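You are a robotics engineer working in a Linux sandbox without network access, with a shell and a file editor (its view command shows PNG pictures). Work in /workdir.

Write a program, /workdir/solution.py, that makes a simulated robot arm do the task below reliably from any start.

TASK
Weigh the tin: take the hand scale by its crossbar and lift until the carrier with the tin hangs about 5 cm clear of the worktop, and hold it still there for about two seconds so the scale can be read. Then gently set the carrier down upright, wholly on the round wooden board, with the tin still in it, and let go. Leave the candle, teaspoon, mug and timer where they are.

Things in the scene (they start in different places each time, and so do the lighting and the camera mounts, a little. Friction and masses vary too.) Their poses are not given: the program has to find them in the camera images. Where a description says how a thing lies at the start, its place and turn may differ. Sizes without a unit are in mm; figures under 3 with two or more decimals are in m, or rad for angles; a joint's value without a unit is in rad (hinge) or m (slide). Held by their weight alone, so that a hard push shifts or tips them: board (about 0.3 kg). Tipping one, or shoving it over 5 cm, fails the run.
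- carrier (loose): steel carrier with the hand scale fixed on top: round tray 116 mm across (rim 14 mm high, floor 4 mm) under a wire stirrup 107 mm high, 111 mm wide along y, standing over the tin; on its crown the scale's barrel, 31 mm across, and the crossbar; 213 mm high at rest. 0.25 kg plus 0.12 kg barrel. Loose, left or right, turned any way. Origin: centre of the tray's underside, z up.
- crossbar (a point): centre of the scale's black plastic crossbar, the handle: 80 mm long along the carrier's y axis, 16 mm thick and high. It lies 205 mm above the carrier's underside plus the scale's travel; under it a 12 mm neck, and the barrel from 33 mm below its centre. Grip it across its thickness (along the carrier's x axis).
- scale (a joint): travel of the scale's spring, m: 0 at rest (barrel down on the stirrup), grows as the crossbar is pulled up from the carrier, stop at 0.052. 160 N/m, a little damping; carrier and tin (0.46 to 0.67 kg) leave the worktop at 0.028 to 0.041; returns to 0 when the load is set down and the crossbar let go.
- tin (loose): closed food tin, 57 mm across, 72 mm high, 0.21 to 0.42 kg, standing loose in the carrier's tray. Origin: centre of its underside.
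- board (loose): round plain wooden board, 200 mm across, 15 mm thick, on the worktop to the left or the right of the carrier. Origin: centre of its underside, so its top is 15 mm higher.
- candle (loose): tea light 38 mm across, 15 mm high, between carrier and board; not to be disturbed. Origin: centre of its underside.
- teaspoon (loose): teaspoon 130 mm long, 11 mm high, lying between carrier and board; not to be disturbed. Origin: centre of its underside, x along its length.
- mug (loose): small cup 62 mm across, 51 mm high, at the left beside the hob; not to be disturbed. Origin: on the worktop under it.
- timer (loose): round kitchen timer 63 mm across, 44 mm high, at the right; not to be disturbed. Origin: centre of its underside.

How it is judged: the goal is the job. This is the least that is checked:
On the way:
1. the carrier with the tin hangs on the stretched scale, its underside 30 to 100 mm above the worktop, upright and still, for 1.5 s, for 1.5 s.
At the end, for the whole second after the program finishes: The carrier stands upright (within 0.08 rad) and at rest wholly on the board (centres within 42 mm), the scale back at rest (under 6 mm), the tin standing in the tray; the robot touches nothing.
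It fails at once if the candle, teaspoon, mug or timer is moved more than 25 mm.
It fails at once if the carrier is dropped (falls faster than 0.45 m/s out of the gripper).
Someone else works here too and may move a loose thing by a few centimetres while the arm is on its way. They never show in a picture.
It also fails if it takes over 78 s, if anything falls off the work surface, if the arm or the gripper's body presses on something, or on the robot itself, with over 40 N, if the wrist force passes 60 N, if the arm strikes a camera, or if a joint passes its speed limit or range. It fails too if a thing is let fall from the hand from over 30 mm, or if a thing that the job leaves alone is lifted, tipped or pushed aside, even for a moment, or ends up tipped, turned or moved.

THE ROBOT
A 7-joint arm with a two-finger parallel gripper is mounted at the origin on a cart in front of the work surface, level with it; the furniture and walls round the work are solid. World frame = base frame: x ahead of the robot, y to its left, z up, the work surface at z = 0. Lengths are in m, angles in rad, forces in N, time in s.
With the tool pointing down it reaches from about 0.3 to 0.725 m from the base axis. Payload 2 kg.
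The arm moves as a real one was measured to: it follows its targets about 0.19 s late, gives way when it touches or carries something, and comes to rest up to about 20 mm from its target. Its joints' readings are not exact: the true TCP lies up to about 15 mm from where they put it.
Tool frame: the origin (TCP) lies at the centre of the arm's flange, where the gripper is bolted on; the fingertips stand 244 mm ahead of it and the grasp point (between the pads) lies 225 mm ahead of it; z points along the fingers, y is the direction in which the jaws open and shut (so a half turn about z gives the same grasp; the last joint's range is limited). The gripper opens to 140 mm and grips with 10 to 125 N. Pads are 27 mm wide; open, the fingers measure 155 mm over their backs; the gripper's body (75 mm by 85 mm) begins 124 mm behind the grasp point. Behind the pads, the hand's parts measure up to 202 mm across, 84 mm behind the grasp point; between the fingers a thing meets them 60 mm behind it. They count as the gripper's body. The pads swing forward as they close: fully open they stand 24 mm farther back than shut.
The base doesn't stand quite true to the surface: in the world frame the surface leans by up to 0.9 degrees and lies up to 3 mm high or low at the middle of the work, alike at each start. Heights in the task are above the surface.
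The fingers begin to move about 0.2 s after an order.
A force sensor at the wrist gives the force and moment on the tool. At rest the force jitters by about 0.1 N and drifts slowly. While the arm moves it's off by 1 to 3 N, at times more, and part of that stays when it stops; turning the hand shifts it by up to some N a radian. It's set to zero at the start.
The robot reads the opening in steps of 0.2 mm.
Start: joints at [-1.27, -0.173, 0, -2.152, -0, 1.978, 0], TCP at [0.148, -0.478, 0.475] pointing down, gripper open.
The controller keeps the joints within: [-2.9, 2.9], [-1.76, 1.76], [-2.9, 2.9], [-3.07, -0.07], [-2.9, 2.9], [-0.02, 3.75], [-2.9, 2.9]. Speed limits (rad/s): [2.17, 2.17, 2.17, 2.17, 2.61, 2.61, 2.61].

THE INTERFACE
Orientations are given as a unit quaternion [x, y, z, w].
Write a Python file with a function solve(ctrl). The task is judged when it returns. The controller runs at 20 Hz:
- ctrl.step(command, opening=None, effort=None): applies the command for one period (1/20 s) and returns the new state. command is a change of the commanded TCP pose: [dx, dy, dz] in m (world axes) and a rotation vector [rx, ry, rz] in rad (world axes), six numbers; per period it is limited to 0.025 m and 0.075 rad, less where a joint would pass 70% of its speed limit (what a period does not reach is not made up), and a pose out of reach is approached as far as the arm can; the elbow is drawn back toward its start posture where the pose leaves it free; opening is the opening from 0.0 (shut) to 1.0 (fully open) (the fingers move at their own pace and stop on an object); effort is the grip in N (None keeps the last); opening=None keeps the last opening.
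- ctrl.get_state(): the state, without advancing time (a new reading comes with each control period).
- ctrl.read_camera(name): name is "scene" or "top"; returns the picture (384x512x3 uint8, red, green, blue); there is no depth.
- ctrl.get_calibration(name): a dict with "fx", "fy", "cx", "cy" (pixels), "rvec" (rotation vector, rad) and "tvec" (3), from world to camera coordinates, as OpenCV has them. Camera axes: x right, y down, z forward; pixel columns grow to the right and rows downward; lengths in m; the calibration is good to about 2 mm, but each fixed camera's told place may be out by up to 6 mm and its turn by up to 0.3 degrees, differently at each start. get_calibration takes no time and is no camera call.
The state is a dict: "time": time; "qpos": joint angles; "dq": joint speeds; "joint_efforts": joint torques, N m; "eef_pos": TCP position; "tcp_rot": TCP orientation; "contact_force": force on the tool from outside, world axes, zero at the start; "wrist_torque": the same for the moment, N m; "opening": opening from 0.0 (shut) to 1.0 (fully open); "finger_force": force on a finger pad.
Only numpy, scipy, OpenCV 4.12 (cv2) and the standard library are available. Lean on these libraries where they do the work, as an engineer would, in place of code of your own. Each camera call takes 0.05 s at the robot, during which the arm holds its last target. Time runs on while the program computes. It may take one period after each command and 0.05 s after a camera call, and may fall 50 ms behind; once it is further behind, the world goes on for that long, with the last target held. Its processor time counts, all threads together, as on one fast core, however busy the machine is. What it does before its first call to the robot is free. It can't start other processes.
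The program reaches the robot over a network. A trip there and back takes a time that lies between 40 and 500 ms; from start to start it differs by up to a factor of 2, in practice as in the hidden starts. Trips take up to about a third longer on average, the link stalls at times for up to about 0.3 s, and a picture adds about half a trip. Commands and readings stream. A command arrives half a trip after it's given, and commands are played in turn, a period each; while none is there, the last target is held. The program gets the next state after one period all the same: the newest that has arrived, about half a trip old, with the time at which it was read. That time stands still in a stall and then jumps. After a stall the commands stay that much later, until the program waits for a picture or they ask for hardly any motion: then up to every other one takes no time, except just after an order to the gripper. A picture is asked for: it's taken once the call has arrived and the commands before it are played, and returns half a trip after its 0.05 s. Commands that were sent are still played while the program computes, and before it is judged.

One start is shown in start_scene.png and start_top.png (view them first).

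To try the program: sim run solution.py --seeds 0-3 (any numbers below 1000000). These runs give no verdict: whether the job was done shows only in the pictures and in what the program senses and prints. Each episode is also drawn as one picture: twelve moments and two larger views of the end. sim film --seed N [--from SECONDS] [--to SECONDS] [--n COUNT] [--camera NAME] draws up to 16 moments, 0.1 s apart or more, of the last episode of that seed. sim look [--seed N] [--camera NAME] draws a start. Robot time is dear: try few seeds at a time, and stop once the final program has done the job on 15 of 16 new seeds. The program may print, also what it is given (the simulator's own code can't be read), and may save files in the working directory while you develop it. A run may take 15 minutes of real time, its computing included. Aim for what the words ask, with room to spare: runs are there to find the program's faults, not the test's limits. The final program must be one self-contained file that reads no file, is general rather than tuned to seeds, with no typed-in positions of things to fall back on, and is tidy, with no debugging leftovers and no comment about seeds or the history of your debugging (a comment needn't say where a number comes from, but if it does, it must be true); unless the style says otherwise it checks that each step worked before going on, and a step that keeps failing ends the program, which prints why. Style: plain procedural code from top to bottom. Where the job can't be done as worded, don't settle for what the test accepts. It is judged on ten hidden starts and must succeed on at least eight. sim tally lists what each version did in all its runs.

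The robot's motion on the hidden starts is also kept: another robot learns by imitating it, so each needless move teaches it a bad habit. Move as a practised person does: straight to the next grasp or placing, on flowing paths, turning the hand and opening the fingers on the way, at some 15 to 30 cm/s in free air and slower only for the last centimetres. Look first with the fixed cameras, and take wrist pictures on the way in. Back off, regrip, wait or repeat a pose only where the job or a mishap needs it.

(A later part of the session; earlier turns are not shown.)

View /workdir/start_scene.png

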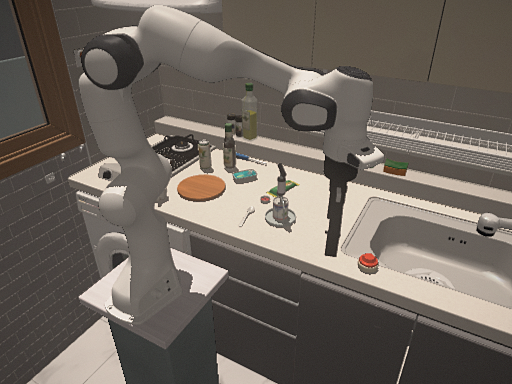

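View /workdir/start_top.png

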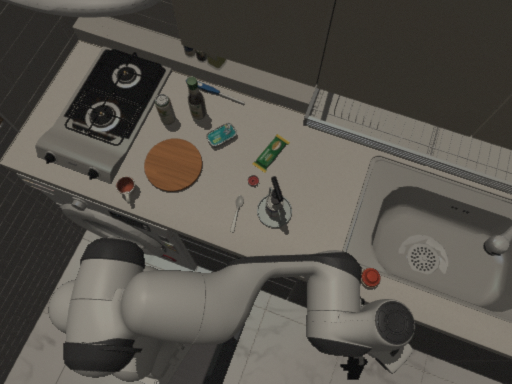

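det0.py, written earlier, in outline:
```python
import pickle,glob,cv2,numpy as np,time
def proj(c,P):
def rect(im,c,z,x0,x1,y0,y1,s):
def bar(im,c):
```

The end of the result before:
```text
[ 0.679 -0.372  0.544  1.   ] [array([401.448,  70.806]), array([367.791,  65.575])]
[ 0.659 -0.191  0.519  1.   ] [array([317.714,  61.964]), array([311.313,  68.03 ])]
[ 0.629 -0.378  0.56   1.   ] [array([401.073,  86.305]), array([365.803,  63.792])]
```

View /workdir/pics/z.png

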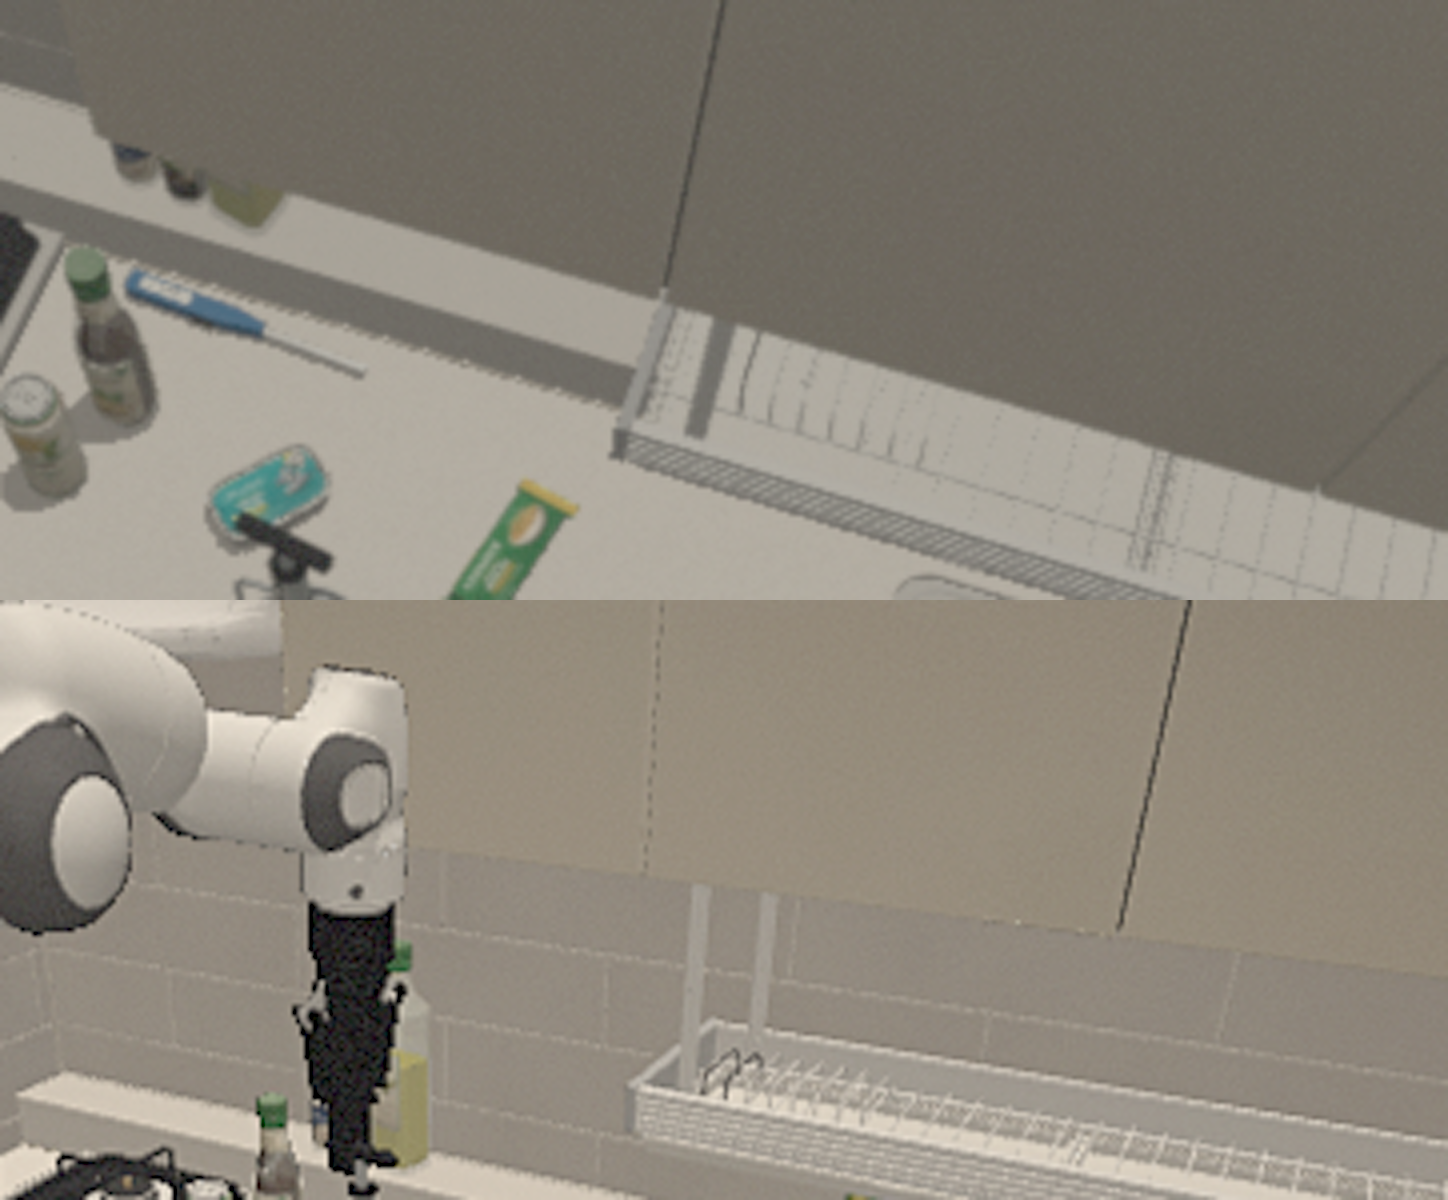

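```bash
cd /workdir; cat > furn.py <<'E'
import pickle,glob,numpy as np,cv2
from det0 import proj
from scipy.optimize import least_squares
np.set_printoptions(precision=3,suppress=True,linewidth=200)
D=pickle.load(open('logs/e_552_32.pk','rb'))
def tri(u,v):
    r=least_squares(lambda X:np.r_[proj(D['cal']['top'],X)-u,proj(D['cal']['scene'],X)-v],[.6,0,.3]);print(r.x,r.fun);return r.x
f=lambda x,y:np.array([150+(x+.5)/4-.5,(y%600+.5)/4-.5])
A=tri(f(665,292),f(645,875));B=tri(f(1318,488),f(1120,932));C=tri(f(618,428),f(630,1087));C2=tri(f(616,458),f(634,1130))
T=[]
for fn in sorted(glob.glob('data/g*'))[:6]:
    d=pickle.load(open(fn,'rb'));im=cv2.resize(d['top'][:150,150:,::-1],None,fx=2.5,fy=2.5)
    for P in(A,B,C):cv2.circle(im,tuple(((proj(d['cal_top'],P)-[150,0]+.5)*2.5).astype(int)),3,(0,0,255),1)
    T.append(im)
cv2.imwrite('pics/z.png',np.vstack([np.hstack(T[i:i+2]) for i in(0,2,4)]))
E
python furn.py
cat > hand0.py <<'E'
import pickle,glob,numpy as np,cv2,itertools
from det0 import proj
from scipy.spatial.transform import Rotation as Rot
def prism(hw,yz): return np.array([(s*hw,y,z) for s in(-1,1) for y,z in yz])
def parts(w):
    y=w/2+.009;z=.0724+np.sqrt(.01-(y-.0127)**2);tip=z+.072
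    a=np.arange(12)*np.pi/6
    out=[np.array([(.0375*np.cos(t),.0375*np.sin(t),h) for t in a for h in(0.005,.045)]),prism(.03,[(-.0425,.05),(.0425,.05),(.0425,.08),(-.0425,.08),(.02,.095),(-.02,.095)])]
    for s in(1,-1):
        out+=[prism(.0135,[(s*w/2,tip),(s*(w/2+.0075),tip),(s*(w/2+.012),tip-.065),(s*w/2,tip-.065)]),
              prism(.0175,[(s*.007,.075),(s*.019,.07),(s*(y+.006),z),(s*(y-.006),z+.004)]),
              prism(.0135,[(s*.05,.085),(s*.068,.08),(s*(y+.024),z-.005),(s*y,z+.01)])]
    return out
if __name__=='__main__':
  T=[]
  for k,f in enumerate(sorted(glob.glob('logs/e_*'))):
    D=pickle.load(open(f,'rb'))
    for d in (D['P'][0],D['P'][1],D['P'][7]):
        row=[];st=d['st'];R=Rot.from_quat(st['tcp_rot'])
        for cam in('top','scene'):
            c=D['cal'][cam]
            u,v=proj(c,st['eef_pos']-[0,0,.13]).astype(int)
            t=cv2.resize(cv2.getRectSubPix(d[cam],(57,101),(float(u),float(v)))[...,::-1],None,fx=6,fy=6,interpolation=cv2.INTER_CUBIC)
            t=(255*(t/255.)**.7).astype(np.uint8)
            for p in parts(st['opening']*.14):
                q=(proj(c,st['eef_pos']+R.apply(p))-[u-28,v-50]+.5)*6
                cv2.polylines(t,[cv2.convexHull(q.astype(np.int32))],True,(0,0,255),1)
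            row.append(t)
        T.append(np.vstack(row))
  cv2.imwrite(f'pics/h.png',np.hstack(T))
E
python hand0.py
```

View /workdir/pics/z.png

View /workdir/pics/h.png

```text
[ 0.628 -0.198  0.525] [ 0.909 -0.157 -1.331  0.215]
[ 0.624 -0.562  0.527] [ 1.654 -0.115 -2.155  0.671]
[ 0.65  -0.184  0.332] [ 1.341 -0.246 -1.807  0.263]
[ 0.652 -0.187  0.291] [ 1.757 -0.324 -2.327  0.335]
```

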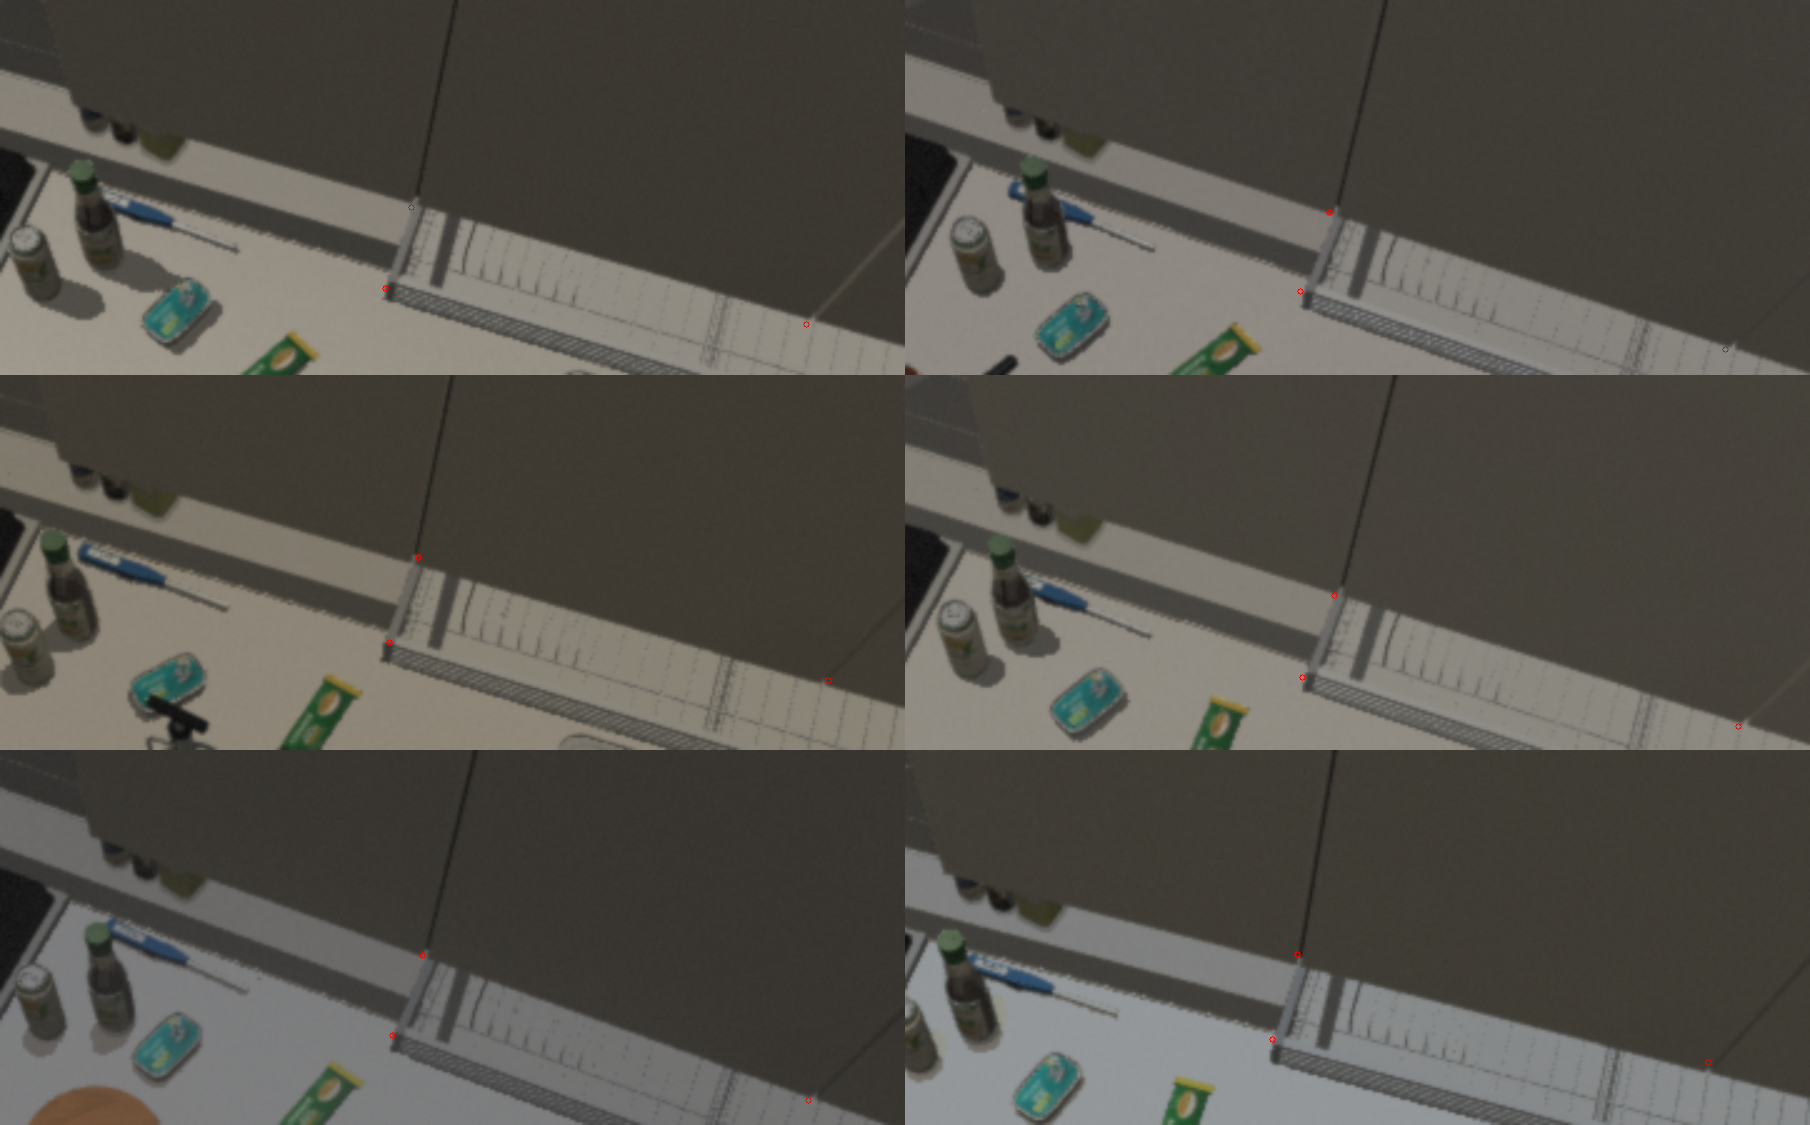

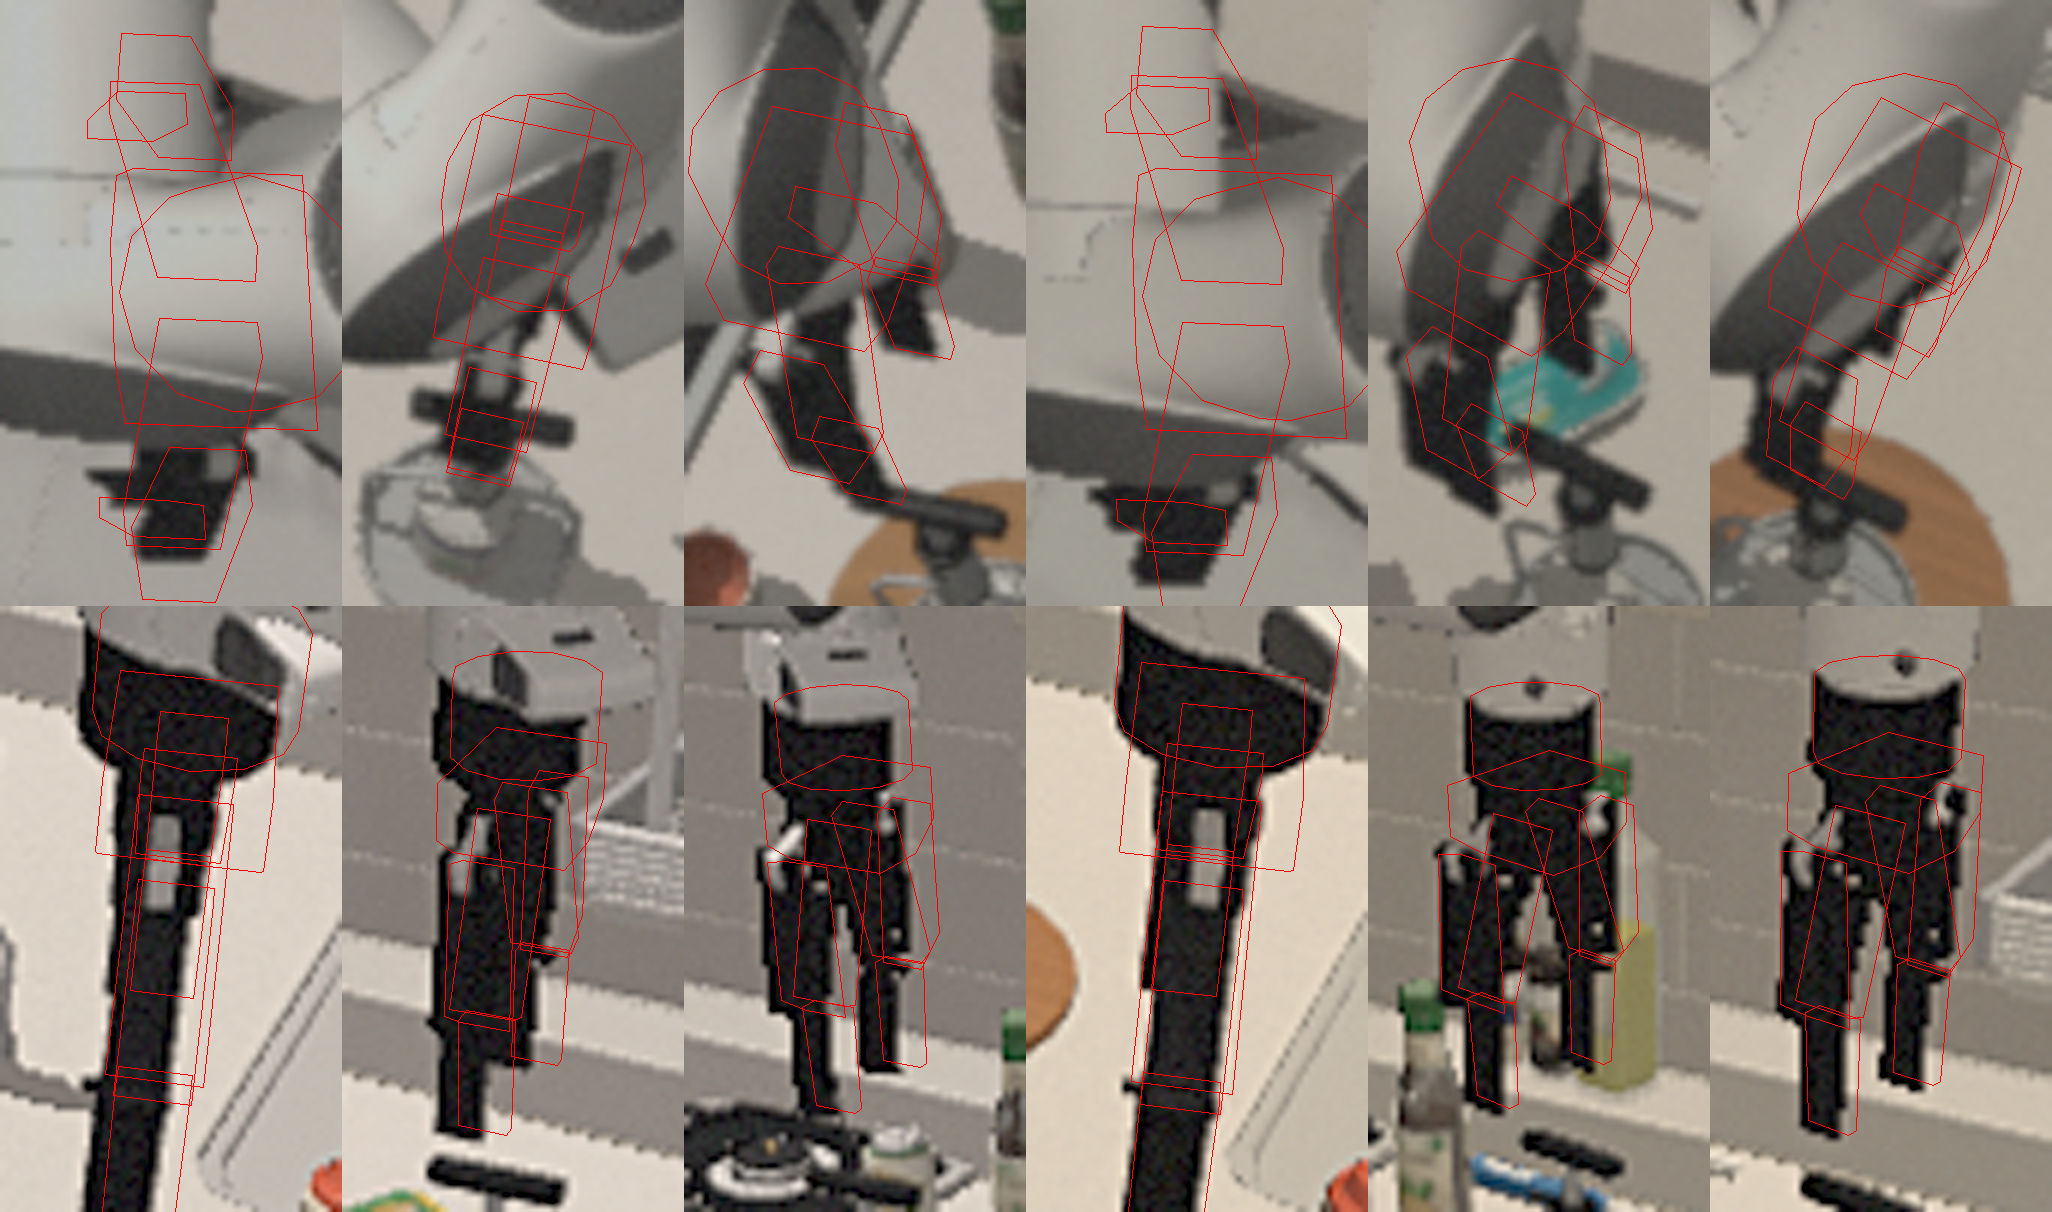

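```bash
cd /workdir; cat > solution.py <<'E'
"""Weigh the tin: lift the hand scale by its crossbar, hold it still, set it on the board.

Lengths are in m, angles in rad, forces in N. The "grasp point" is the point between the pads.
"""
import cv2
import numpy as np
from scipy.optimize import minimize
from scipy.spatial.transform import Rotation

# The things
BAR_HEIGHT = 0.205
BOARD_RADIUS, BOARD_HEIGHT = 0.100, 0.015
TRAY_RADIUS = 0.058
SPRING = 160.0
BARREL_WEIGHT = 0.12 * 9.81
TRAVEL_RANGE = (0.028, 0.041)       # the scale's travel with the carrier hanging

# The robot and its room
PERIOD = 0.05
GRASP_POINT = np.array([0.0, 0.0, 0.225])
FULL_OPENING = 0.140
SAG = 0.022                         # the lifting arm stays this far under its target when loaded
LAST_JOINT_LIMIT = 2.7
WRIST_X_LIMIT = 0.600               # the wall cabinet's front is at x = 0.625
WORK_AREA = ((0.32, 0.64), (-0.44, 0.40))

# The plan
HOVER = 0.065                       # grasp point above the crossbar for the close look
GRIP_ABOVE = 0.002                  # keeps the fingertips well off the barrel
HANG_HEIGHT = 0.050
HOLD_TIME = 2.2
APPROACH_OPENING = 0.090
GRIP_FORCE = 60.0
ATTEMPTS = 3

UP = np.array([0.0, 0.0, 1.0])


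class Failure(Exception):
    """A step did not work and cannot be put right."""


# ---------------------------------------------------------------- pictures

def take_view(ctrl, name):
    """A picture with its projection matrix and the robot's state at that moment."""
    image = ctrl.read_camera(name)
    cal = ctrl.get_calibration(name)
    rotation = Rotation.from_rotvec(cal["rvec"]).as_matrix()
    intrinsics = np.array([[cal["fx"], 0, cal["cx"]], [0, cal["fy"], cal["cy"]], [0, 0, 1]])
    return {"image": image, "state": ctrl.get_state(),
            "matrix": intrinsics @ np.column_stack([rotation, cal["tvec"]])}


def project(view, points):
    pixels = points @ view["matrix"][:, :3].T + view["matrix"][:, 3]
    return pixels[..., :2] / pixels[..., 2:]


def pixel_jacobian(view, point):
    """Pixels per metre of movement along the world axes (2 x 3)."""
    return (project(view, point + 0.001 * np.eye(3)) - project(view, point)).T / 0.001


def mean_response(view, response, places, points):
    """Mean of a response picture over a model's points, for each place of the model."""
    pixels = project(view, places[:, None] + points).astype(np.float32)
    return cv2.remap(response, pixels, None, cv2.INTER_LINEAR).mean(axis=1)


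def silhouette(view, parts, origin=(0, 0), size=(512, 384), zoom=1):
    """Mask of convex parts, in a window of the picture that may be enlarged."""
    mask = np.zeros((size[1] * zoom, size[0] * zoom), np.uint8)
    for part in parts:
        pixels = (project(view, part) - origin + 0.5) * zoom - 0.5
        cv2.fillConvexPoly(mask, cv2.convexHull(np.int32(np.round(pixels * 16))), 1, shift=4)
    return mask


def grid(x_range, y_range, height, step):
    x, y = np.meshgrid(np.arange(*x_range, step), np.arange(*y_range, step))
    return np.column_stack([x.ravel(), y.ravel(), np.full(x.size, height)])


def area_around(point, reach):
    return (point[0] - reach, point[0] + reach), (point[1] - reach, point[1] + reach)


# ---------------------------------------------------------------- shapes

def circle(radius, z, count):
    angle = np.linspace(0, 2 * np.pi, count, endpoint=False)
    return np.column_stack([radius * np.cos(angle), radius * np.sin(angle), np.full(count, z)])


def cylinder(radius, z0, z1):
    return np.vstack([circle(radius, z0, 12), circle(radius, z1, 12)])


def prism(half_width, outline):
    """An outline in (y, z), drawn out along x."""
    return np.array([(x, y, z) for x in (-half_width, half_width) for y, z in outline])


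def turn(yaw):
    return Rotation.from_rotvec(yaw * UP)


# The carrier's dark features, with the crossbar along x.
RIM = circle(TRAY_RADIUS - 0.001, 0.008, 40)
CAP = circle(0.008, 0.169, 6)
BAR = np.linspace([-0.036, 0, BAR_HEIGHT], [0.036, 0, BAR_HEIGHT], 13)
STIRRUP = np.vstack([np.linspace([x, 0, 0.02], [x, 0, 0.09], 8) for x in (-0.054, 0.054)])
HANDLE_PARTS = [cylinder(0.008, -0.04, 0.04)[:, ::-1] + BAR_HEIGHT * UP, cylinder(0.016, 0.107, 0.172)]

# The bulge on the last link, in the tool frame.
BULGE = turn(np.pi / 4).apply(prism(0.044, [(y, z) for y in (-0.03, 0.03) for z in (-0.04, 0)]) + [0.044, 0, 0])


def hand_parts(state):
    """The fingers, and the hand and wrist that can hide them, as convex parts in the world."""
    pad = state["opening"] * FULL_OPENING / 2
    hinge_y = pad + 0.009
    hinge_z = 0.0724 + np.sqrt(0.1 ** 2 - (hinge_y - 0.0127) ** 2)
    tip = hinge_z + 0.072
    finger = [prism(0.0135, [(pad, tip), (pad + 0.0075, tip), (pad + 0.012, hinge_z), (pad, hinge_z)]),
              prism(0.0175, [(0.007, 0.075), (0.019, 0.07), (hinge_y + 0.006, hinge_z), (hinge_y - 0.006, hinge_z + 0.004)]),
              prism(0.0135, [(0.05, 0.085), (0.068, 0.08), (hinge_y + 0.022, hinge_z - 0.005), (hinge_y, hinge_z + 0.01)])]
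    fingers = finger + [part * [1, -1, 1] for part in finger]
    sixth_joint = cylinder(0.056, -0.10, 0.10)[:, [0, 2, 1]] + [-0.088, 0, -0.107]
    sixth_link = turn(-state["qpos"][6]).apply(np.vstack([sixth_joint, cylinder(0.05, -0.19, -0.05)]))
    wrist = [cylinder(0.046, -0.06, 0.075), BULGE, sixth_link]
    tool = Rotation.from_quat(state["tcp_rot"])
    return [[tool.apply(part) + state["eef_pos"] for part in parts] for parts in (fingers, wrist)]


# ---------------------------------------------------------------- finding things

def dark_line_response(view, inner, outer):
    """How much darker each pixel is than its surroundings; nil where the hand is."""
    level = np.log(view["image"].max(axis=2).astype(np.float32) + 15)
    return cv2.GaussianBlur(level, (0, 0), outer) - cv2.GaussianBlur(level, (0, 0), inner)


def find_carrier(view, area, height=0.0):
    """The carrier's origin and the crossbar's heading, or None if it is not seen in the area."""
    fingers, wrist = hand_parts(view["state"])
    seen = 1 - cv2.dilate(silhouette(view, fingers + wrist), np.ones((5, 5), np.uint8))
    thick = np.tanh(dark_line_response(view, 1.0, 4.0) / 0.6) * seen
    thin = np.tanh(dark_line_response(view, 0.6, 1.6) / 0.08) * seen

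    def round_score(places):
        return mean_response(view, thin, places, RIM) + 0.3 * mean_response(view, thick, places, CAP)

    def turned_score(places, yaw):
        return (mean_response(view, thick, places, turn(yaw).apply(BAR))
                + 0.3 * mean_response(view, thin, places, turn(yaw).apply(STIRRUP)))

    def misfit(pose):
        place = np.array([[pose[0], pose[1], height]])
        return -float(round_score(place)[0] + turned_score(place, pose[2])[0])

    places = grid(*area, height, 0.004)
    scores = round_score(places)
    best = np.argsort(scores)[-150:]
    yaws = np.linspace(0, np.pi, 24, endpoint=False)
    table = np.array([scores[best] + turned_score(places[best], yaw) for yaw in yaws])
    row, column = np.unravel_index(table.argmax(), table.shape)
    start = np.append(places[best[column], :2], yaws[row])
    simplex = np.vstack([start, start + np.diag([0.003, 0.003, 0.1])])
    fit = minimize(misfit, start, method="Nelder-Mead", options={"initial_simplex": simplex, "maxfev": 60})
    return {"origin": np.append(fit.x[:2], height), "yaw": fit.x[2], "score": -fit.fun}


def find_board(view):
    """The centre of the board's underside, or None if too little of its edge is seen."""
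    hsv = cv2.cvtColor(view["image"], cv2.COLOR_RGB2HSV)
    wood = cv2.GaussianBlur(cv2.inRange(hsv, (5, 95, 30), (24, 255, 255)) / np.float32(255), (0, 0), 1.5)
    inside = circle(BOARD_RADIUS - 0.005, BOARD_HEIGHT / 2, 36)
    outside = circle(BOARD_RADIUS + 0.005, BOARD_HEIGHT / 2, 36)
    area = WORK_AREA
    for step in (0.008, 0.002):
        places = grid(*area, 0.0, step)
        scores = mean_response(view, wood, places, inside) - mean_response(view, wood, places, outside)
        centre = places[scores.argmax()]
        area = area_around(centre, 0.012)
    return centre, scores.max()


def find_finger_shift(view, carrier):
    """Pixels by which the fingers are seen off the place that the joints' readings give."""
    zoom, reach = 3, 10
    fingers, wrist = hand_parts(view["state"])
    x, y, width, height = cv2.boundingRect(np.int32(project(view, np.vstack(fingers))))
    origin, size = np.array([x, y]) - reach - 4, np.array([width, height]) + 2 * (reach + 4)

    def edges(picture, hidden_by):
        smooth = cv2.GaussianBlur(picture.astype(np.float32), (0, 0), 0.6 * zoom)
        hidden = cv2.dilate(silhouette(view, hidden_by, origin, size, zoom), np.ones((3 * zoom,) * 2, np.uint8))
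        return np.dstack(np.gradient(smooth)) * (1 - hidden)[..., None]

    window = cv2.getRectSubPix(view["image"], tuple(size.tolist()), tuple(origin + (size - 1) / 2))
    window = cv2.resize(window.max(axis=2), None, fx=zoom, fy=zoom, interpolation=cv2.INTER_CUBIC)
    handle = [turn(carrier["yaw"]).apply(part) + carrier["origin"] for part in HANDLE_PARTS]
    found = edges(np.clip((85.0 - window) / 50.0, 0, 1), handle)
    margin = reach * zoom
    expected = edges(silhouette(view, fingers, origin, size, zoom), wrist)[margin:-margin, margin:-margin]
    match = cv2.matchTemplate(np.float32(found), np.float32(expected), cv2.TM_CCORR)
    _, peak, _, corner = cv2.minMaxLoc(match)
    return (np.array(corner) - margin) / zoom, peak / (np.sum(expected ** 2) + 1e-9), np.sum(expected ** 2)
E
cat > tp.py <<'E'
import pickle,glob,numpy as np,cv2,time
import solution as S
from scipy.spatial.transform import Rotation as Rot
np.set_printoptions(precision=3,suppress=True,linewidth=200)
cv2.setNumThreads(1)
def mk(im,cal,st):
    class C:
        read_camera=lambda s,n:im; get_calibration=lambda s,n:cal; get_state=lambda s:st
    return S.take_view(C(),'')
def draw(v,c,shift=None,z=6,W=57,H=101,ctr=.16):
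    u=np.round(S.project(v,c['origin']+[0,0,ctr]));o=u-[W//2,H//2]
    t=cv2.resize(cv2.getRectSubPix(v['image'],(W,H),tuple(u))[...,::-1],None,fx=z,fy=z,interpolation=cv2.INTER_CUBIC)
    t=(255*(t/255.)**.7).astype(np.uint8)
    for p in np.vstack([S.RIM,S.CAP,S.BAR,S.STIRRUP]):
        cv2.circle(t,tuple(((S.project(v,S.turn(c['yaw']).apply(p)+c['origin'])-o+.5)*z).astype(int)),1,(0,255,0),-1)
    if shift is not None:
        f,w=S.hand_parts(v['state'])
        for parts,col in((f,(0,0,255)),(w,(255,100,0))):
            m=S.silhouette(v,parts,o-shift,(W,H),z)
            cv2.drawContours(t,cv2.findContours(m,cv2.RETR_LIST,cv2.CHAIN_APPROX_NONE)[0],-1,col,1)
    return t
if __name__=='__main__':
  T=[]
  for f in sorted(glob.glob('data/g*')):
    d=pickle.load(open(f,'rb'));v=mk(d['top'],d['cal_top'],d['s0']);w=mk(d['scene'],d['cal_scene'],d['s0'])
    t=time.process_time();c=S.find_carrier(v,S.WORK_AREA);t1=time.process_time();b=S.find_board(v);t2=time.process_time()
    c2=S.find_carrier(w,S.area_around(c['origin'],.06));t3=time.process_time();b2=S.find_board(w)
    print(c['origin'][:2],'%.2f %.2f'%(c['yaw'],c['score']),'| scene',1e3*(c2['origin']-c['origin'])[:2].round(3),'%.2f %.2f'%(c2['yaw']-c['yaw'],c2['score']),'| board',b[0][:2],'%.2f'%b[1],1e3*(b2[0]-b[0])[:2],'%.2f'%b2[1],np.array([t1-t,t2-t1,t3-t2]), np.percentile(d['scene'][190:240,328:340].max(2),30),np.percentile(d['top'][358:372,348:360].max(2),20))
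    T.append(np.vstack([draw(v,c,z=4,H=71,ctr=.11),draw(w,c2,z=4,H=81,ctr=.11)]))
  cv2.imwrite('pics/z.png',np.vstack([np.hstack(T[:8]),np.hstack(T[8:])]))
  T=[]
  for f in sorted(glob.glob('logs/e_*')):
    D=pickle.load(open(f,'rb'))
    for i,h in((1,0),(2,0),(7,.015)):
        d=D['P'][i];row=[]
        for cam in('top','scene'):
            v=mk(d[cam],D['cal'][cam],d['st']);c=S.find_carrier(v,S.area_around(d['st']['eef_pos'],.06),h)
            t=time.process_time();s=S.find_finger_shift(v,c);print(cam,c,s,time.process_time()-t);row.append(draw(v,c,s[0],ctr=.2))
        T.append(np.vstack(row))
  cv2.imwrite('pics/h.png',np.hstack(T))
E
OMP_NUM_THREADS=1 python tp.py
```

View /workdir/pics/z.png

View /workdir/pics/h.png

```text
[ 0.447 -0.244] 1.73 1.68 | scene [-10.   5.] 0.04 2.19 | board [0.468 0.166] 0.63 [-10.   4.] 0.40 [0.078 0.011 0.02 ] 34.69999999999999 16.0
[0.474 0.126] 2.67 1.63 | scene [-6.  1.] 0.01 1.95 | board [ 0.496 -0.298] 0.64 [-2.  6.] 0.31 [0.065 0.011 0.02 ] 14.0 30.799999999999997
[0.55  0.032] 1.43 1.58 | scene [ 4. -8.] 0.00 2.08 | board [ 0.478 -0.202] 0.65 [ 6. -6.] 0.46 [0.052 0.011 0.02 ] 12.0 15.0
[ 0.483 -0.137] 1.56 1.65 | scene [-6. -2.] 0.01 1.96 | board [0.44  0.098] 0.64 [-6.  0.] 0.43 [0.047 0.01  0.02 ] 54.0 43.0
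[ 0.466 -0.303] 0.58 1.39 | scene [6. 6.] -0.03 1.81 | board [0.506 0.16 ] 0.60 [2. 6.] 0.41 [0.046 0.01  0.02 ] 47.0 28.0
[ 0.465 -0.205] -0.02 1.68 | scene [1. 2.] -0.02 1.84 | board [0.46  0.064] 0.62 [-4.  2.] 0.44 [0.048 0.011 0.02 ] 45.0 49.0
[0.439 0.194] 0.12 1.68 | scene [-5.  0.] 0.01 1.67 | board [ 0.486 -0.28 ] 0.62 [0. 4.] 0.40 [0.047 0.011 0.02 ] 13.0 16.0
[0.436 0.101] 2.12 1.77 | scene [-8. -5.] -0.01 1.88 | board [ 0.46 -0.28] 0.65 [-10.   0.] 0.39 [0.046 0.01  0.02 ] 47.0 37.0
[ 0.508 -0.222] 1.25 1.39 | scene [9. 1.] -0.01 1.80 | board [0.474 0.064] 0.62 [6. 4.] 0.41 [0.049 0.011 0.02 ] 48.0 34.0
[ 0.521 -0.224] 1.20 1.66 | scene [8. 1.] -0.02 1.91 | board [0.496 0.234] 0.62 [4. 0.] 0.38 [0.047 0.011 0.021] 48.0 129.0
[0.524 0.151] 2.58 1.84 | scene [-5.  6.] -0.06 2.10 | board [ 0.426 -0.306] 0.44 [-6.  6.] 0.40 [0.046 0.01  0.02 ] 13.0 16.0
[ 0.406 -0.132] 2.63 1.52 | scene [-4. -3.] -0.01 1.99 | board [0.434 0.052] 0.64 [-4. -2.] 0.44 [0.046 0.011 0.02 ] 10.0 33.0
[0.495 0.023] 0.61 1.70 | scene [-3. -7.] 0.03 1.69 | board [ 0.494 -0.286] 0.63 [ 0. -2.] 0.34 [0.046 0.011 0.02 ] 14.0 17.0
[0.444 0.156] 2.95 1.60 | scene [4. 2.] -0.00 1.61 | board [ 0.424 -0.266] 0.51 [4. 2.] 0.48 [0.045 0.011 0.02 ] 50.0 50.0
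[0.549 0.086] 1.45 1.41 | scene [-5. -3.] 0.01 2.00 | board [ 0.478 -0.228] 0.64 [-4. -2.] 0.47 [0.048 0.011 0.02 ] 13.0 34.0
[ 0.421 -0.309] 0.86 1.19 | scene [ 0. -9.] -0.03 2.08 | board [0.436 0.016] 0.63 [ 0. -8.] 0.44 [0.047 0.011 0.02 ] 14.0 57.0
top {'origin': array([ 0.447, -0.244,  0.   ]), 'yaw': np.float64(1.754986473499187), 'score': np.float64(0.6882515549659729)} (array([-10., -10.]), np.float32(0.0), np.float32(0.0)) 0.005093454000000053
scene {'origin': array([ 0.437, -0.239,  0.   ]), 'yaw': np.float64(1.7618682247129855), 'score': np.float64(2.1849093437194824)} (array([-4.667,  0.667]), np.float32(0.54872936), np.float32(51.032585)) 0.004318572999999937
top {'origin': array([ 0.447, -0.244,  0.   ]), 'yaw': np.float64(1.9126440252756698), 'score': np.float64(0.5599233508110046)} (array([-10., -10.]), np.float32(0.0), np.float32(0.0)) 0.00407630300000017
scene {'origin': array([ 0.436, -0.24 ,  0.   ]), 'yaw': np.float64(1.7876217617858485), 'score': np.float64(1.370992660522461)} (array([-5.   ,  0.333]), np.float32(0.37694722), np.float32(48.384705)) 0.004118284000000028
top {'origin': array([0.452, 0.152, 0.015]), 'yaw': np.float64(1.6965189397678115), 'score': np.float64(1.3364105224609375)} (array([-4.333, -3.   ]), np.float32(0.44554392), np.float32(27.054543)) 0.004846584000000043
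scene {'origin': array([0.439, 0.153, 0.015]), 'yaw': np.float64(1.6829460206944717), 'score': np.float64(1.6845027208328247)} (array([-4.   ,  0.667]), np.float32(0.5470021), np.float32(67.40935)) 0.004249473000000226
top {'origin': array([0.55 , 0.032, 0.   ]), 'yaw': np.float64(1.4222224579045064), 'score': np.float64(1.3773772716522217)} (array([-2.667,  3.   ]), np.float32(0.50330704), np.float32(22.684156)) 0.004949713999999883
scene {'origin': array([0.554, 0.025, 0.   ]), 'yaw': np.float64(1.4360224902427967), 'score': np.float64(2.0500054359436035)} (array([-2.333,  1.   ]), np.float32(0.4674894), np.float32(78.5251)) 0.004227473000000259
top {'origin': array([0.549, 0.032, 0.   ]), 'yaw': np.float64(1.4504394941031256), 'score': np.float64(1.1267719268798828)} (array([-6.   ,  1.333]), np.float32(0.5186042), np.float32(22.816746)) 0.004796363000000081
scene {'origin': array([0.551, 0.023, 0.   ]), 'yaw': np.float64(1.4294240761579462), 'score': np.float64(1.517866611480713)} (array([-2.333,  0.333]), np.float32(0.39398387), np.float32(75.4739)) 0.004131253999999807
top {'origin': array([ 0.461, -0.195,  0.015]), 'yaw': np.float64(1.4090597734057697), 'score': np.float64(0.7788610458374023)} (array([ -2., -10.]), np.float32(0.20924847), np.float32(1.5728403)) 0.004905284000000343
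scene {'origin': array([ 0.467, -0.203,  0.015]), 'yaw': np.float64(1.4246007150182312), 'score': np.float64(2.023533821105957)} (array([-2.667,  0.667]), np.float32(0.5760902), np.float32(78.045074)) 0.004583373000000002
```

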